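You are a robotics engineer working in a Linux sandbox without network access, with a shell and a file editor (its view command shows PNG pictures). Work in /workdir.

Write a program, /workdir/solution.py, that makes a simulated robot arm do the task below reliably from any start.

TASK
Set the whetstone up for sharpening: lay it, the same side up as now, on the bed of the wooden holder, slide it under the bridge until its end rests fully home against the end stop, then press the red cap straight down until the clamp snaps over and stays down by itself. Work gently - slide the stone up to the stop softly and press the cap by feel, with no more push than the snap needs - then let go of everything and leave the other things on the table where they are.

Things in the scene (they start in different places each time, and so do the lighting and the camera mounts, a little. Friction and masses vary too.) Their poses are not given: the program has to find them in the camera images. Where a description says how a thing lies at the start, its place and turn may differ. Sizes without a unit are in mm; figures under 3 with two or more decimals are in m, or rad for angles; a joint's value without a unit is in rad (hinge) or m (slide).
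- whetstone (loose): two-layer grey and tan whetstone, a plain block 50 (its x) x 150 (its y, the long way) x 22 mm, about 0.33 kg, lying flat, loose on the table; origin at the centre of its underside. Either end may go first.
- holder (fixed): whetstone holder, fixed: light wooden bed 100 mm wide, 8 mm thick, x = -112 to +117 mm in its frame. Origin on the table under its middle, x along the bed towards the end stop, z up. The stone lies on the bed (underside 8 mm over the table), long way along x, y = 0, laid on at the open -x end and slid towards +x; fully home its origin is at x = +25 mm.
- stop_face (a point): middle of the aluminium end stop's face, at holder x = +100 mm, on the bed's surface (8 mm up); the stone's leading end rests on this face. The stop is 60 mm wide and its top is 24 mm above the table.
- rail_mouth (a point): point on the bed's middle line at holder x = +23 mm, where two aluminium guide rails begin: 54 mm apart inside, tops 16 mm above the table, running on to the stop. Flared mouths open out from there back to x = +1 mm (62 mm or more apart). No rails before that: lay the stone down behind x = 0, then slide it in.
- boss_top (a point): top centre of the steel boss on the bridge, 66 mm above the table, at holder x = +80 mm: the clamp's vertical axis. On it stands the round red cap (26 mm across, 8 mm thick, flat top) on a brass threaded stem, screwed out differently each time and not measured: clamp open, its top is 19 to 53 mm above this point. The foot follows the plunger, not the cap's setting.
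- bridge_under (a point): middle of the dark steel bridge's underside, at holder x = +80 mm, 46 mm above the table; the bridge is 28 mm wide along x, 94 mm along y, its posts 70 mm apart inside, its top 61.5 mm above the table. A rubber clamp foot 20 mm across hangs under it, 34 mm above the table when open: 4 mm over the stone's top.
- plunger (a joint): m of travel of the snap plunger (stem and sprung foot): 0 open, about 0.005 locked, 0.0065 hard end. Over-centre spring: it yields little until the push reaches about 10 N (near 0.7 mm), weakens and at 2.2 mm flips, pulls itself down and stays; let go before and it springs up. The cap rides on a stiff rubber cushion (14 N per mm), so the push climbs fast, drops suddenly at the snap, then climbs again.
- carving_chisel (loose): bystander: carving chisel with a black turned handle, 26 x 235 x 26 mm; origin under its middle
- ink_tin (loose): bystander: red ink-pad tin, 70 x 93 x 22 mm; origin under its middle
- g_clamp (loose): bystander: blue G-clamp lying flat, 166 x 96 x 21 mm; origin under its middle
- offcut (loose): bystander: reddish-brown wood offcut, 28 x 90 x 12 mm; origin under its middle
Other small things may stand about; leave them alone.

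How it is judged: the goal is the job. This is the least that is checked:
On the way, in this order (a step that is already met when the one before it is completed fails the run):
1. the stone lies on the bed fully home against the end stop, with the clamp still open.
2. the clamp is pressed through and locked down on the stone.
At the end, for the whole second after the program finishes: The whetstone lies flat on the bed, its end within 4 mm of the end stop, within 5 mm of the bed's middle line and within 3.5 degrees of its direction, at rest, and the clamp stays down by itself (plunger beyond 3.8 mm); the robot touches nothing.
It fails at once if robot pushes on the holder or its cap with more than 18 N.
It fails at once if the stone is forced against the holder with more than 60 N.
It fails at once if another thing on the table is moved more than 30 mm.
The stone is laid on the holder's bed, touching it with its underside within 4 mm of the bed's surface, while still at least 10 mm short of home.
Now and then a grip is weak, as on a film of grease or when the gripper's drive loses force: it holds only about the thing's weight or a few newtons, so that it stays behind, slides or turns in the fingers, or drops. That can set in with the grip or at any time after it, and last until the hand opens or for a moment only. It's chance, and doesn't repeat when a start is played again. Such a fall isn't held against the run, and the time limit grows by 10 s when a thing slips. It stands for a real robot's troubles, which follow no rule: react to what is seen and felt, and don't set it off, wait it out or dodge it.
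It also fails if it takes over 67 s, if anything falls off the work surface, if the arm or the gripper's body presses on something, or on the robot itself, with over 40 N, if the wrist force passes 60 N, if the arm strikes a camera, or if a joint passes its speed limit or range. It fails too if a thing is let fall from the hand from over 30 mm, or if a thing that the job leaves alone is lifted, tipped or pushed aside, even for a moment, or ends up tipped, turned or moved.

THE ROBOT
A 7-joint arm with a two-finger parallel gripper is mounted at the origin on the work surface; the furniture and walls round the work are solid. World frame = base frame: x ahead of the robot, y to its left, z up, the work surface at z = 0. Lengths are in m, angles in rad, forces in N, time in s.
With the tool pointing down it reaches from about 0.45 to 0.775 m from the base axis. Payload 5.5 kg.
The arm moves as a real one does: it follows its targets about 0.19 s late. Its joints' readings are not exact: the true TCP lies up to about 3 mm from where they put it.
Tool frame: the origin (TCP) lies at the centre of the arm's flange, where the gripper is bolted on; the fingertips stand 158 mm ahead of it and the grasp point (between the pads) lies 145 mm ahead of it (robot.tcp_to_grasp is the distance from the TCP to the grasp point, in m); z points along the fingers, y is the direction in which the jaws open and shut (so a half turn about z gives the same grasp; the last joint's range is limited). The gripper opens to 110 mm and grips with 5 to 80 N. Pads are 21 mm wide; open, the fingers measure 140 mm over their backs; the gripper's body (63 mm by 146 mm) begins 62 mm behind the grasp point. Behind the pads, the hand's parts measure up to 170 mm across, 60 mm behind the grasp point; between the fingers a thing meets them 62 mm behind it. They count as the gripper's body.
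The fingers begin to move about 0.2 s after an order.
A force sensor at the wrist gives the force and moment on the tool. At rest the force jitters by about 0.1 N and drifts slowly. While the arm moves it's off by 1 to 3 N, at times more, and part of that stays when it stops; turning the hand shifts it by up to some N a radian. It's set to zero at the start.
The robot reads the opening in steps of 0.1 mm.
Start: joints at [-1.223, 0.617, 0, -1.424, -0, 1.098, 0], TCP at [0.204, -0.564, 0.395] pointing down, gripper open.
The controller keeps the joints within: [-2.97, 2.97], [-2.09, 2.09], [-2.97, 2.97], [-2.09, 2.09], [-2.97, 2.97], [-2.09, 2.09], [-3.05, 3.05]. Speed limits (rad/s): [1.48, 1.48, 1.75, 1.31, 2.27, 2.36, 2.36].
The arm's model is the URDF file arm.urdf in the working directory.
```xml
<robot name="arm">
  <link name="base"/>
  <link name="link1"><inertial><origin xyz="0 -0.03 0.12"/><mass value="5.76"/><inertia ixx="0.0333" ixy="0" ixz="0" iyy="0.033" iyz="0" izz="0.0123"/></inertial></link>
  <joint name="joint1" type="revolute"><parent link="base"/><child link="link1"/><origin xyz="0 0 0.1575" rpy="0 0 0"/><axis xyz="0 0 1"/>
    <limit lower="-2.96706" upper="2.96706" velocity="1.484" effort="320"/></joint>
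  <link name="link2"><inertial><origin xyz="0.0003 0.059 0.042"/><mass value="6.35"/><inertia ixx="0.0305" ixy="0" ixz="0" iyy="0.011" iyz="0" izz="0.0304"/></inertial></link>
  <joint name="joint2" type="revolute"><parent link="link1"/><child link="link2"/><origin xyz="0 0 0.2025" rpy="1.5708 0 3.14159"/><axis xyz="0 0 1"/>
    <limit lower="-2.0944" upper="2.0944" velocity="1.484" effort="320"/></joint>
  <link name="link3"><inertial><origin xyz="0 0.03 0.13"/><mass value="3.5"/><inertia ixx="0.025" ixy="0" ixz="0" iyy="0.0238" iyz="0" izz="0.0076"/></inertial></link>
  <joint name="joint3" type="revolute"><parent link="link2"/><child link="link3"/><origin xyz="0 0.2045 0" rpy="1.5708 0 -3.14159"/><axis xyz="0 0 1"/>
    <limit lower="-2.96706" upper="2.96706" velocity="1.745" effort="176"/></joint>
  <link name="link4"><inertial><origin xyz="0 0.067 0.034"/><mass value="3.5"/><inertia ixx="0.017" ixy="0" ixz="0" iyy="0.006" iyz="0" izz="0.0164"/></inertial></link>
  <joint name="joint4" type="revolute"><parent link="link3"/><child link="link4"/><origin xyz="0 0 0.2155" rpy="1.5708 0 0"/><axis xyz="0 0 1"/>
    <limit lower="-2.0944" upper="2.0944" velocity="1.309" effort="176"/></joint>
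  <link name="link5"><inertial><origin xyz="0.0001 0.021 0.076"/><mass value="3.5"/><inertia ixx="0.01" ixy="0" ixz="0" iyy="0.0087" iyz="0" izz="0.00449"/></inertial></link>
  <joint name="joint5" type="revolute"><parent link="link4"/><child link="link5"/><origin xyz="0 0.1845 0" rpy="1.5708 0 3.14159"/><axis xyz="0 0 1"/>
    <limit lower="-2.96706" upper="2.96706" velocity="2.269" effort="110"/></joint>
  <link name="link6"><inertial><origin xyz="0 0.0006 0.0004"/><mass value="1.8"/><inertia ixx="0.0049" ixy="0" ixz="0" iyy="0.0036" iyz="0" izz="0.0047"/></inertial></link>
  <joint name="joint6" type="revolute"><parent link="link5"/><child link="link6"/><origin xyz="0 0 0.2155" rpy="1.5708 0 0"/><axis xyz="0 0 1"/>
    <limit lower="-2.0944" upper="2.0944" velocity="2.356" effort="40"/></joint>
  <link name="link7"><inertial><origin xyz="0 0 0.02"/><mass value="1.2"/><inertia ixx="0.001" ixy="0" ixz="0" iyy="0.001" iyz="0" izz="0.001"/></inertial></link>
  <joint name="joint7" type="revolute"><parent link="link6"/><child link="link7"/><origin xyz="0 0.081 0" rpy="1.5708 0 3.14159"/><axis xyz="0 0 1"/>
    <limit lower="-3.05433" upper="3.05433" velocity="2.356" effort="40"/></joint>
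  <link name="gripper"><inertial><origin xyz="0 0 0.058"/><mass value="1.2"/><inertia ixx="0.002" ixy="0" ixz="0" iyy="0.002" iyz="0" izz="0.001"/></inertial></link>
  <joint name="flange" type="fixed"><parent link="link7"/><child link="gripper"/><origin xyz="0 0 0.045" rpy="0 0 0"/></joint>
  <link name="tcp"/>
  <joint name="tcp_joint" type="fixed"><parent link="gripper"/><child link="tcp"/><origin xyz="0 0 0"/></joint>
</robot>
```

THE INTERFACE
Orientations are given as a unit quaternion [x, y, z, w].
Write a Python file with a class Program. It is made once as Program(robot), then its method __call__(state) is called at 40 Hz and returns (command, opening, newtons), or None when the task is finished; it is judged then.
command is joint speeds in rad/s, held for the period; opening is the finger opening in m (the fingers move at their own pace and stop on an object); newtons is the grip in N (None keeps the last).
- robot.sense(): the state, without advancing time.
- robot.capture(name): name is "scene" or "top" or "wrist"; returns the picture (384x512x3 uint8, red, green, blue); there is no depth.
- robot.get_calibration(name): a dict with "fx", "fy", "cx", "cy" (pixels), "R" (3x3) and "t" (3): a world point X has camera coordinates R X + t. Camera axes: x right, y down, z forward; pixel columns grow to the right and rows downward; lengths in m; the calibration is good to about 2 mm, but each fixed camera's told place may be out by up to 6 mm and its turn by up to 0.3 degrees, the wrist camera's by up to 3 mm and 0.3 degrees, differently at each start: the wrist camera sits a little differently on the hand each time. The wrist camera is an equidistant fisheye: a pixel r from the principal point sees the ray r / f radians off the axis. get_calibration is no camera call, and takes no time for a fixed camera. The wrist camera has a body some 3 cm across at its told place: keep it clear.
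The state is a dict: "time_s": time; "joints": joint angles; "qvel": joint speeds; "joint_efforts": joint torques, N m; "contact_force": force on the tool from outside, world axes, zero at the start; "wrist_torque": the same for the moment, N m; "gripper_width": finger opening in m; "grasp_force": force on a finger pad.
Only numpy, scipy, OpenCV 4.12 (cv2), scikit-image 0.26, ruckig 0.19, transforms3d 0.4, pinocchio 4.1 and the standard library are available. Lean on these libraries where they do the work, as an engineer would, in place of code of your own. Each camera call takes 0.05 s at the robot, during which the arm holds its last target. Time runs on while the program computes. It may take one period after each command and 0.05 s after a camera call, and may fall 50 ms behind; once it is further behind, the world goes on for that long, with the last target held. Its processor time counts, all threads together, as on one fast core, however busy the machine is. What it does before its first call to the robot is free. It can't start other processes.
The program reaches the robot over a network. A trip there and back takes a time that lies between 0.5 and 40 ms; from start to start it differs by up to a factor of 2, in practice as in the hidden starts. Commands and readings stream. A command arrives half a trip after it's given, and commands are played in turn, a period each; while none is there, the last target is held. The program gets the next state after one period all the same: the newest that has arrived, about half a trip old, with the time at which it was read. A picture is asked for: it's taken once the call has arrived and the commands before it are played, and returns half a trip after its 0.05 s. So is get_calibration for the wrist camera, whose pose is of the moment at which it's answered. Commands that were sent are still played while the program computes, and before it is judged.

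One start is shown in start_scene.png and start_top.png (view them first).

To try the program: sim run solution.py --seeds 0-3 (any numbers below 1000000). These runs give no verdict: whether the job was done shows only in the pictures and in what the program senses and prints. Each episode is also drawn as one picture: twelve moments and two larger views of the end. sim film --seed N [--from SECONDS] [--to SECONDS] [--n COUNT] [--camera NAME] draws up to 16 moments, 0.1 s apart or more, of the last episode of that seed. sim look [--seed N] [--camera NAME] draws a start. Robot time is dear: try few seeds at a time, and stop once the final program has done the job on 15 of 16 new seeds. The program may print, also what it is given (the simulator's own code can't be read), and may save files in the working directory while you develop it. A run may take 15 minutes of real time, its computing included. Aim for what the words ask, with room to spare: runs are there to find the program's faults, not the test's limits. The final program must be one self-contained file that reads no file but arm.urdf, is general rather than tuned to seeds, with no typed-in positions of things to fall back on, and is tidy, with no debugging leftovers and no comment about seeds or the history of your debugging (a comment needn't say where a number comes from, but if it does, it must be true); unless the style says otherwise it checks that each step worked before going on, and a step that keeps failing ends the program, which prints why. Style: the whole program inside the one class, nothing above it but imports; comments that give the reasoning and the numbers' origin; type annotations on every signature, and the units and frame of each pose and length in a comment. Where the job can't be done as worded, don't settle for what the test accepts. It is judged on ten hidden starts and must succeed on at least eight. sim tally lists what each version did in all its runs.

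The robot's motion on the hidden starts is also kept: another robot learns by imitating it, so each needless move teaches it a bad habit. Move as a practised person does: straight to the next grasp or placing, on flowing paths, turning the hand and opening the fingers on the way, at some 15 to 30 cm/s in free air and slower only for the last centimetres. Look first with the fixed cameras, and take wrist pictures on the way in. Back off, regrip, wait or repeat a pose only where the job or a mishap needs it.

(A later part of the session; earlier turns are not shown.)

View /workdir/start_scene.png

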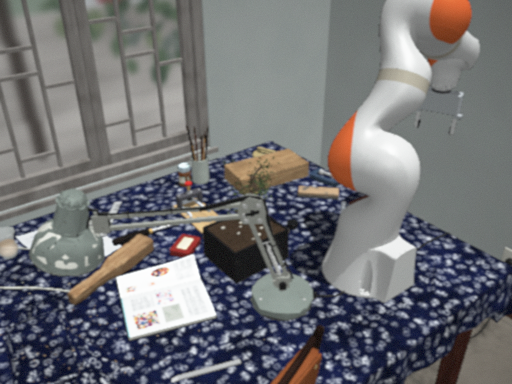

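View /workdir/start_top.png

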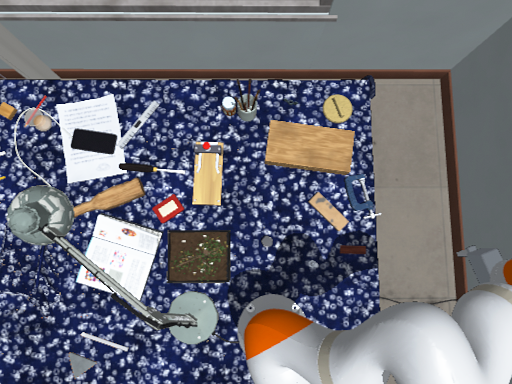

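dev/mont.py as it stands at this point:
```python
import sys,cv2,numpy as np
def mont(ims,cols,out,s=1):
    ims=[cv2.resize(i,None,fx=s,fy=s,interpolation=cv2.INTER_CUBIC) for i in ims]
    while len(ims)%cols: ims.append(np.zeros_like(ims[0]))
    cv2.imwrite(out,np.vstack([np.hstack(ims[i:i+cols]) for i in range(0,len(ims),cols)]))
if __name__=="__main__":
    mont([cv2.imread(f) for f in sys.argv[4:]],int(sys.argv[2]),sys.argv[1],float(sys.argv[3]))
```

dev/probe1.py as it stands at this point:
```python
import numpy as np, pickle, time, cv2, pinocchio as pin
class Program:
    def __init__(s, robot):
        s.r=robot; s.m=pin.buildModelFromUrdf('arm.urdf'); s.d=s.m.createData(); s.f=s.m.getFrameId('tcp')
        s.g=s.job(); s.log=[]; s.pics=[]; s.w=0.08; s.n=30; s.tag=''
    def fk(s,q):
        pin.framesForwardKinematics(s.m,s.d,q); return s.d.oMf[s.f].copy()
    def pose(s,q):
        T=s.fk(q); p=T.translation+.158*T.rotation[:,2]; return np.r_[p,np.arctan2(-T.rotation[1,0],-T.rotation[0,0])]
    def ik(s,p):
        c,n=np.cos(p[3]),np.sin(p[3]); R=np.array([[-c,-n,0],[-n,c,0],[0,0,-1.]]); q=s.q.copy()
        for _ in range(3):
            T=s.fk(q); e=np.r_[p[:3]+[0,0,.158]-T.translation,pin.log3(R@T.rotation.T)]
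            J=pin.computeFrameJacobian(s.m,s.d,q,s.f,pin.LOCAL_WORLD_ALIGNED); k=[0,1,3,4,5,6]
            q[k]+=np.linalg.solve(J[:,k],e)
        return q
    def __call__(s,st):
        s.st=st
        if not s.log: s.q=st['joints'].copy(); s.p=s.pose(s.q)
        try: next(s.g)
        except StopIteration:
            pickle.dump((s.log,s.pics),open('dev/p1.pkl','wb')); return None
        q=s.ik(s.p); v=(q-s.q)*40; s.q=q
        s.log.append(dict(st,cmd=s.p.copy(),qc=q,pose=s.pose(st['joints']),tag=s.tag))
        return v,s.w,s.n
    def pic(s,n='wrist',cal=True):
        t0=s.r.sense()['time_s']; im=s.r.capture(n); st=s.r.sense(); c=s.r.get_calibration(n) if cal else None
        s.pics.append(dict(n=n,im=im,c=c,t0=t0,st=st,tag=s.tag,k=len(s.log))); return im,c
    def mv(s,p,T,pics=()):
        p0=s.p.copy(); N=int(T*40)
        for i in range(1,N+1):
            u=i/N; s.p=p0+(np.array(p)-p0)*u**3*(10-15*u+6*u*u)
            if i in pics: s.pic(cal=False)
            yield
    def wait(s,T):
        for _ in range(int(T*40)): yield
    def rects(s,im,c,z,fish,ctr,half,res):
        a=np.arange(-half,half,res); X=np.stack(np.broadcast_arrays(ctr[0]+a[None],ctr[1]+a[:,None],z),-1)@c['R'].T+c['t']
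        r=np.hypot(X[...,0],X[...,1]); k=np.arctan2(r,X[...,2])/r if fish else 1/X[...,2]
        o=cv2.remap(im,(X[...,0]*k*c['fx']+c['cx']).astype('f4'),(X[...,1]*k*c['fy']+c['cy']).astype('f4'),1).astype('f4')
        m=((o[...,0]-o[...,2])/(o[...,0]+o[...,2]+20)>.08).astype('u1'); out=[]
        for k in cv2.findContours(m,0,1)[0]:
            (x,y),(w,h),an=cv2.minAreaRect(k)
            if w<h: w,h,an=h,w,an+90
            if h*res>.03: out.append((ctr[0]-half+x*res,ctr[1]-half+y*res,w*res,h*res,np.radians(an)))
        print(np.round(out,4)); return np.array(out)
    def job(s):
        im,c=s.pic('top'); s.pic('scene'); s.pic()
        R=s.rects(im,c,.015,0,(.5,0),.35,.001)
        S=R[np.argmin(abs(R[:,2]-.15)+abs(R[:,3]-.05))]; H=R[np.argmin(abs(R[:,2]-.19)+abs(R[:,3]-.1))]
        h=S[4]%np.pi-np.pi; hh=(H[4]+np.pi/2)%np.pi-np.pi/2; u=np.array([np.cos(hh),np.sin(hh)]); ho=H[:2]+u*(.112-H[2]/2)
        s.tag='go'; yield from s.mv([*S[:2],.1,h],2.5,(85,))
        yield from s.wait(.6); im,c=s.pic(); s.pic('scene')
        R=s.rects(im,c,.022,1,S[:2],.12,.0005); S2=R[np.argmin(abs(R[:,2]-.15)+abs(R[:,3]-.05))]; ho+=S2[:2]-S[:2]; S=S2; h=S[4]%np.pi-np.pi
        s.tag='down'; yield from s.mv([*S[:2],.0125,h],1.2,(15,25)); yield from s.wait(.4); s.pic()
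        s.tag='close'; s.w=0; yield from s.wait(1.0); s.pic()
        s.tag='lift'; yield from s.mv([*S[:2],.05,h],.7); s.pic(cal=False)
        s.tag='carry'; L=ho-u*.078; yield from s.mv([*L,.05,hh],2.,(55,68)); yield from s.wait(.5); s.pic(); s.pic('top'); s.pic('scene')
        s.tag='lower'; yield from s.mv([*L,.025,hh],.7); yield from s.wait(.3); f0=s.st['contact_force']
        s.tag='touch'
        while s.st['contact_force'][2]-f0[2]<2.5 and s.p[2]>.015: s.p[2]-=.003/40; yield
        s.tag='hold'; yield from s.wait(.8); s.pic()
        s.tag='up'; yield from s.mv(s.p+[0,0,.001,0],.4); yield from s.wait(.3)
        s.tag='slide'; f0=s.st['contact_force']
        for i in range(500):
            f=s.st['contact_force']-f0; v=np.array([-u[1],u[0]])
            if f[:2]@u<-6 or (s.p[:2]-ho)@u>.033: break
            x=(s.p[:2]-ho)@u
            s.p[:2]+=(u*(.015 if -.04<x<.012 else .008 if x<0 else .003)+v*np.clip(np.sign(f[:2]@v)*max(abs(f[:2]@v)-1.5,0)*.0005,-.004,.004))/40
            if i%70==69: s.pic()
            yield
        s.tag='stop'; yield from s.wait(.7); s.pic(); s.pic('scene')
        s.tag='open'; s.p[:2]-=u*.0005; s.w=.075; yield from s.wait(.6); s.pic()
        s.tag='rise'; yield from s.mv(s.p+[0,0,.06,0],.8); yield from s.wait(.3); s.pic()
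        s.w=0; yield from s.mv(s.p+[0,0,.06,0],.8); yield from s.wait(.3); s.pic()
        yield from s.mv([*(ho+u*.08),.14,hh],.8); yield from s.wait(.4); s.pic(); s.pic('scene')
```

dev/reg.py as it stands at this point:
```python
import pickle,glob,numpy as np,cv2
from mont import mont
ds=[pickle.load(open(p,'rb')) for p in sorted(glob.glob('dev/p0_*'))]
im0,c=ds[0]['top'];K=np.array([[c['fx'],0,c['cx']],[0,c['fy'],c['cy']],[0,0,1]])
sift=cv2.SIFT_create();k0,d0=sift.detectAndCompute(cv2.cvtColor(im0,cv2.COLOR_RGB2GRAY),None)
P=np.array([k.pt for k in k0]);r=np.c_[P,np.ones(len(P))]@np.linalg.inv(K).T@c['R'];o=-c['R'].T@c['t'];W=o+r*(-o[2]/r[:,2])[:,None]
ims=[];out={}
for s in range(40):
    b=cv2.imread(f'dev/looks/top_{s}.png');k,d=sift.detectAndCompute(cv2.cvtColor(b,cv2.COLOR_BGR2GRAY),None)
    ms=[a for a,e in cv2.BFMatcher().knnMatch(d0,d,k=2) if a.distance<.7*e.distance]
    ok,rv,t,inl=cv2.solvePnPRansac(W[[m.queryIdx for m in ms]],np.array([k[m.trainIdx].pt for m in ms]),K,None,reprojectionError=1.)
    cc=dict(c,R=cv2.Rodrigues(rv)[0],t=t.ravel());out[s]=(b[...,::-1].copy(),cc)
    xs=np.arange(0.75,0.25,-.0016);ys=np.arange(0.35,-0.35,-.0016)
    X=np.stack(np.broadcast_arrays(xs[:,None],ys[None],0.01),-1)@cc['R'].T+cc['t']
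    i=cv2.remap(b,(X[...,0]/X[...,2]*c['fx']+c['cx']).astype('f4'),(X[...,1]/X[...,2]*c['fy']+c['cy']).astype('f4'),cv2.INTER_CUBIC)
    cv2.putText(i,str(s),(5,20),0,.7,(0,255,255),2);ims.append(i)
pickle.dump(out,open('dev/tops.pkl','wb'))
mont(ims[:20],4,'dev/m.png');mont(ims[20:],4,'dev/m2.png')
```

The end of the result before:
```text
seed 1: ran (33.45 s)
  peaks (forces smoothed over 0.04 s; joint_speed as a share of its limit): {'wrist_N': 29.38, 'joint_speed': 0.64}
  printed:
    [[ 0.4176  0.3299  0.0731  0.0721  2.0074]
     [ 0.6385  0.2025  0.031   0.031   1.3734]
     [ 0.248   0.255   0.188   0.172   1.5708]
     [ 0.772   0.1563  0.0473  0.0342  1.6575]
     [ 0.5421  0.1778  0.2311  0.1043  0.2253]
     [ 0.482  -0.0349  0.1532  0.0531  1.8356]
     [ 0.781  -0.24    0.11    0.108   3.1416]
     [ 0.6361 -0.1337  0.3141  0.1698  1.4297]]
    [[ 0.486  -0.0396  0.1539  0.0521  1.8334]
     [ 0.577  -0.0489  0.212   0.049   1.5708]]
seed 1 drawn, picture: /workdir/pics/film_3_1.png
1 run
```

```bash
cd /workdir; cat > dev/plot.py <<'E'
import numpy as np,cv2
def plot(rows,out,W=1700,H=230):
    ims=[]
    for name,t,ys in rows:
        im=np.full((H,W,3),255,'u1');ys=np.array(ys).reshape(len(t),-1);lo,hi=ys.min(),ys.max()+1e-9;t=np.array(t)
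        X=lambda t_:60+(t_-t[0])/(t[-1]-t[0])*(W-70);Y=lambda y:H-15-(y-lo)/(hi-lo)*(H-30)
        for y in np.linspace(lo,hi,6): cv2.line(im,(60,int(Y(y))),(W,int(Y(y))),(220,)*3);cv2.putText(im,'%.2f'%y,(0,int(Y(y))+4),0,.4,0)
        for x in np.arange(np.ceil(t[0]),t[-1]): cv2.line(im,(int(X(x)),0),(int(X(x)),H),(220,)*3);cv2.putText(im,'%d'%x,(int(X(x)),H-2),0,.4,0)
        for k in range(ys.shape[1]): cv2.polylines(im,[np.c_[X(t),Y(ys[:,k])].astype('i4')],False,[(0,0,255),(0,160,0),(255,0,0),(0,0,0)][k%4],1,16)
        cv2.putText(im,name,(70,14),0,.5,0);ims.append(im)
    cv2.imwrite(out,np.vstack(ims))
E
cat > dev/b.py <<'E'
import pickle,numpy as np,cv2
from mont import mont
from plot import plot
np.set_printoptions(precision=2,suppress=True,linewidth=200)
L,P=pickle.load(open('dev/p1.pkl','rb'))
ims=[]
for p in P:
    print(p['n'],p['tag'],p['t0'],p['st']['time_s'],L[min(p['k'],len(L)-1)]['time_s'])
    if p['n']=='wrist':
        i=p['im'][...,::-1].copy();cv2.putText(i,p['tag'],(5,20),0,.7,(0,255,255),2);ims.append(i)
mont(ims[:12],4,'dev/m.png',.95);mont(ims[12:],4,'dev/m2.png',.95)
t=[l['time_s'] for l in L];g=lambda k:np.array([l[k] for l in L])
plot([('F',t,np.clip(g('contact_force'),-10,10)),('M',t,g('wrist_torque')),('pose',t,g('pose')[:,:3]),('err',t,1000*np.clip(g('cmd')-g('pose'),-.004,.004)[:,:3]),('grip',t,np.c_[g('gripper_width')*1000,g('grasp_force')])],'dev/m3.png')
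for i,l in enumerate(L):
    if l['tag'] in('hold','stop') and L[i-20]['tag']!=l['tag'] or (i+12<len(L) and L[i+12]['tag'] in('hold','stop') and l['tag'] in('touch','slide')): print(l['tag'],l['time_s'],l['cmd'][:3]*1e3,l['pose'][:3]*1e3,l['contact_force'],l['wrist_torque'])
E
python dev/b.py
```

View /workdir/dev/m.png

View /workdir/dev/m2.png

View /workdir/dev/m3.png

View /workdir/pics/film_3_1.png

```text
top  0.0 0.0583 0.0
scene  0.0583 0.1083 0.0
wrist  0.1083 0.1667 0.0
wrist go 2.2667 2.3333 2.2667
wrist go 3.3333 3.3917 3.3333
scene go 3.4 3.45 3.3333
wrist down 3.8 3.8583 3.8
wrist down 4.1083 4.1667 4.1083
wrist down 5.1667 5.225 5.1667
wrist close 6.225 6.2833 6.225
wrist lift 6.9833 7.0417 6.9833
wrist carry 8.3917 8.4583 8.3917
wrist carry 8.7833 8.8417 8.7833
wrist carry 9.6667 9.7333 9.6667
top carry 9.7333 9.7917 9.6667
scene carry 9.7917 9.8417 9.6667
wrist hold 13.3167 13.375 13.3167
wrist slide 15.8 15.8583 15.8
wrist slide 17.6083 17.6667 17.6083
wrist slide 19.4167 19.475 19.4167
wrist slide 21.2333 21.2917 21.2333
wrist slide 23.05 23.1083 23.05
wrist slide 24.8667 24.925 24.8667
wrist slide 26.6833 26.7417 26.6833
wrist stop 27.725 27.7833 27.725
scene stop 27.7917 27.8417 27.725
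wrist open 28.4417 28.5 28.4417
wrist rise 29.6 29.6583 29.6
wrist rise 30.7667 30.825 30.7667
wrist rise 32.0333 32.0917 32.0083
scene rise 32.1 32.15 32.0083
touch 12.2167 [466.62 154.93  20.8 ] [466.53 154.91  21.38] [ 0.39  0.44 -3.36] [ 0.    0.01 -0.  ]
touch 12.2417 [466.62 154.93  20.73] [466.51 154.88  21.29] [ 0.17  0.41 -3.26] [-0.01  0.01 -0.01]
touch 12.2667 [466.62 154.93  20.65] [466.56 154.89  21.25] [ 0.23  0.53 -3.72] [ 0.01  0.   -0.01]
touch 12.2917 [466.62 154.93  20.58] [466.53 154.89  21.16] [ 0.3   0.44 -3.34] [-0.    0.01 -0.01]
touch 12.3167 [466.62 154.93  20.5 ] [466.57 154.88  21.11] [ 0.18  0.38 -3.53] [ 0.    0.01 -0.01]
touch 12.3417 [466.62 154.93  20.43] [466.55 154.9   21.01] [ 0.29  0.24 -3.62] [-0.    0.01 -0.01]
touch 12.3667 [466.62 154.93  20.35] [466.55 154.91  20.95] [ 0.12  0.36 -3.6 ] [-0.   -0.   -0.01]
touch 12.3917 [466.62 154.93  20.28] [466.54 154.89  20.86] [ 0.39  0.29 -3.57] [ 0.  0. -0.]
touch 12.4167 [466.62 154.93  20.2 ] [466.53 154.9   20.78] [ 0.13  0.2  -3.34] [-0.01  0.01  0.  ]
touch 12.4417 [466.62 154.93  20.13] [466.53 154.91  20.69] [ 0.31  0.3  -3.42] [ 0.01  0.   -0.01]
touch 12.4667 [466.62 154.93  20.05] [466.52 154.92  20.63] [ 0.09  0.47 -3.08] [-0.01  0.   -0.01]
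touch 12.4917 [466.62 154.93  19.98] [466.56 154.89  20.56] [-0.25  0.49 -1.65] [-0.    0.04 -0.01]
hold 12.5167 [466.62 154.93  19.98] [466.52 154.9   20.51] [-1.84  0.43  5.11] [-0.18  0.3  -0.02]
hold 12.5417 [466.62 154.93  19.98] [466.54 154.93  20.49] [-2.72  0.1   8.63] [-0.3   0.47 -0.02]
hold 12.5667 [466.62 154.93  19.98] [466.54 154.88  20.45] [-3.46 -0.15 12.41] [-0.39  0.62 -0.02]
hold 12.5917 [466.62 154.93  19.98] [466.54 154.91  20.45] [-4.27 -0.07 15.64] [-0.48  0.78 -0.03]
hold 12.6167 [466.62 154.93  19.98] [466.56 154.9   20.43] [-4.94 -0.55 18.43] [-0.55  0.92 -0.03]
hold 12.6417 [466.62 154.93  19.98] [466.52 154.92  20.4 ] [-5.7  -0.71 20.5 ] [-0.6   1.02 -0.02]
hold 12.6667 [466.62 154.93  19.98] [466.56 154.89  20.41] [-6.09 -0.83 22.23] [-0.63  1.11 -0.02]
hold 12.6917 [466.62 154.93  19.98] [466.56 154.92  20.42] [-6.5  -0.81 23.78] [-0.66  1.17 -0.02]
hold 12.7167 [466.62 154.93  19.98] [466.55 154.93  20.39] [-6.8  -1.04 24.69] [-0.68  1.22 -0.03]
hold 12.7417 [466.62 154.93  19.98] [466.57 154.91  20.41] [-7.   -1.2  25.59] [-0.69  1.28 -0.03]
hold 12.7667 [466.62 154.93  19.98] [466.54 154.91  20.38] [-7.2  -1.23 26.23] [-0.71  1.32 -0.03]
hold 12.7917 [466.62 154.93  19.98] [466.61 154.94  20.42] [-7.3  -1.08 26.69] [-0.71  1.34 -0.03]
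hold 12.8167 [466.62 154.93  19.98] [466.55 154.93  20.38] [-7.3  -1.2  27.09] [-0.72  1.37 -0.03]
hold 12.8417 [466.62 154.93  19.98] [466.56 154.89  20.39] [-7.4  -1.2  27.27] [-0.74  1.38 -0.04]
hold 12.8667 [466.62 154.93  19.98] [466.57 154.91  20.39] [-7.58 -1.28 27.58] [-0.74  1.4  -0.03]
hold 12.8917 [466.62 154.93  19.98] [466.55 154.89  20.37] [-7.54 -1.35 27.69] [-0.74  1.39 -0.02]
hold 12.9167 [466.62 154.93  19.98] [466.53 154.94  20.37] [-7.77 -1.3  28.04] [-0.75  1.41 -0.03]
hold 12.9417 [466.62 154.93  19.98] [466.56 154.92  20.39] [-7.64 -1.38 28.03] [-0.76  1.41 -0.03]
hold 12.9667 [466.62 154.93  19.98] [466.54 154.93  20.38] [-7.69 -1.29 28.12] [-0.75  1.42 -0.03]
hold 12.9917 [466.62 154.93  19.98] [466.56 154.89  20.37] [-7.65 -1.26 28.25] [-0.75  1.43 -0.03]
slide 26.6583 [566.22 177.51  20.98] [565.47 177.23  20.86] [-0.24 -0.7  -2.24] [-0.25  0.05 -0.02]
slide 26.6833 [566.29 177.52  20.98] [565.54 177.26  20.86] [-0.4  -0.62 -2.08] [-0.25  0.05 -0.02]
slide 26.775 [566.37 177.54  20.98] [565.8  177.31  20.87] [-0.42 -0.74 -2.15] [-0.26  0.04 -0.02]
slide 26.8 [566.44 177.56  20.98] [565.89 177.31  20.9 ] [-0.53 -0.82 -2.15] [-0.25  0.05 -0.01]
slide 26.825 [566.51 177.57  20.98] [565.92 177.32  20.88] [-0.51 -0.74 -2.23] [-0.26  0.05 -0.01]
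slide 26.85 [566.59 177.59  20.98] [565.94 177.33  20.85] [-0.5  -0.66 -2.08] [-0.26  0.06 -0.02]
slide 26.875 [566.66 177.61  20.98] [566.04 177.36  20.9 ] [-0.6  -0.64 -2.01] [-0.26  0.05 -0.01]
slide 26.9 [566.73 177.62  20.98] [566.05 177.36  20.85] [-0.45 -0.54 -1.78] [-0.26  0.05 -0.01]
slide 26.925 [566.81 177.64  20.98] [566.14 177.4   20.9 ] [-0.41 -0.62 -1.79] [-0.26  0.05 -0.01]
slide 26.95 [566.88 177.66  20.98] [566.18 177.39  20.87] [-0.37 -0.54 -2.01] [-0.26  0.05 -0.02]
slide 26.975 [566.95 177.67  20.98] [566.27 177.4   20.9 ] [-0.47 -0.66 -2.08] [-0.26  0.05 -0.01]
slide 27.0 [567.02 177.69  20.98] [566.3  177.44  20.88] [-0.27 -0.78 -1.99] [-0.26  0.05 -0.02]
stop 27.025 [567.02 177.69  20.98] [566.37 177.42  20.88] [-0.37 -0.6  -2.13] [-0.26  0.05 -0.02]
stop 27.05 [567.02 177.69  20.98] [566.48 177.42  20.9 ] [-0.49 -0.51 -1.99] [-0.26  0.06 -0.02]
stop 27.075 [567.02 177.69  20.98] [566.53 177.47  20.89] [-0.37 -0.46 -2.17] [-0.26  0.06 -0.02]
stop 27.1 [567.02 177.69  20.98] [566.59 177.49  20.89] [-0.46 -0.78 -2.19] [-0.25  0.05 -0.01]
stop 27.125 [567.02 177.69  20.98] [566.65 177.48  20.88] [-0.47 -0.86 -2.1 ] [-0.25  0.05 -0.02]
stop 27.15 [567.02 177.69  20.98] [566.7  177.49  20.88] [-0.37 -0.86 -2.12] [-0.26  0.06 -0.02]
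stop 27.175 [567.02 177.69  20.98] [566.76 177.51  20.9 ] [-0.32 -0.69 -2.13] [-0.26  0.05 -0.01]
stop 27.2 [567.02 177.69  20.98] [566.79 177.53  20.89] [-0.34 -0.73 -2.05] [-0.26  0.06 -0.02]
stop 27.225 [567.02 177.69  20.98] [566.83 177.52  20.89] [-0.32 -0.8  -2.18] [-0.26  0.06 -0.02]
stop 27.25 [567.02 177.69  20.98] [566.82 177.55  20.9 ] [-0.46 -0.68 -2.  ] [-0.27  0.06 -0.01]
stop 27.275 [567.02 177.69  20.98] [566.83 177.53  20.85] [-0.24 -0.64 -2.11] [-0.26  0.06 -0.02]
stop 27.3 [567.02 177.69  20.98] [566.86 177.54  20.87] [-0.37 -0.69 -2.15] [-0.26  0.05 -0.01]
stop 27.325 [567.02 177.69  20.98] [566.88 177.55  20.9 ] [-0.36 -0.66 -2.21] [-0.27  0.06 -0.02]
stop 27.35 [567.02 177.69  20.98] [566.88 177.55  20.88] [-0.45 -0.79 -1.83] [-0.25  0.05 -0.01]
stop 27.375 [567.02 177.69  20.98] [566.92 177.55  20.91] [-0.44 -0.76 -2.14] [-0.26  0.06 -0.01]
stop 27.4 [567.02 177.69  20.98] [566.92 177.55  20.91] [-0.29 -0.66 -2.13] [-0.26  0.05 -0.02]
stop 27.425 [567.02 177.69  20.98] [566.95 177.57  20.92] [-0.33 -0.68 -2.11] [-0.26  0.06 -0.01]
stop 27.45 [567.02 177.69  20.98] [566.93 177.56  20.89] [-0.36 -0.66 -2.28] [-0.26  0.07 -0.02]
stop 27.475 [567.02 177.69  20.98] [566.92 177.59  20.89] [-0.45 -0.59 -1.91] [-0.26  0.07 -0.02]
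stop 27.5 [567.02 177.69  20.98] [566.9  177.54  20.87] [-0.64 -0.7  -2.03] [-0.26  0.08 -0.01]
```

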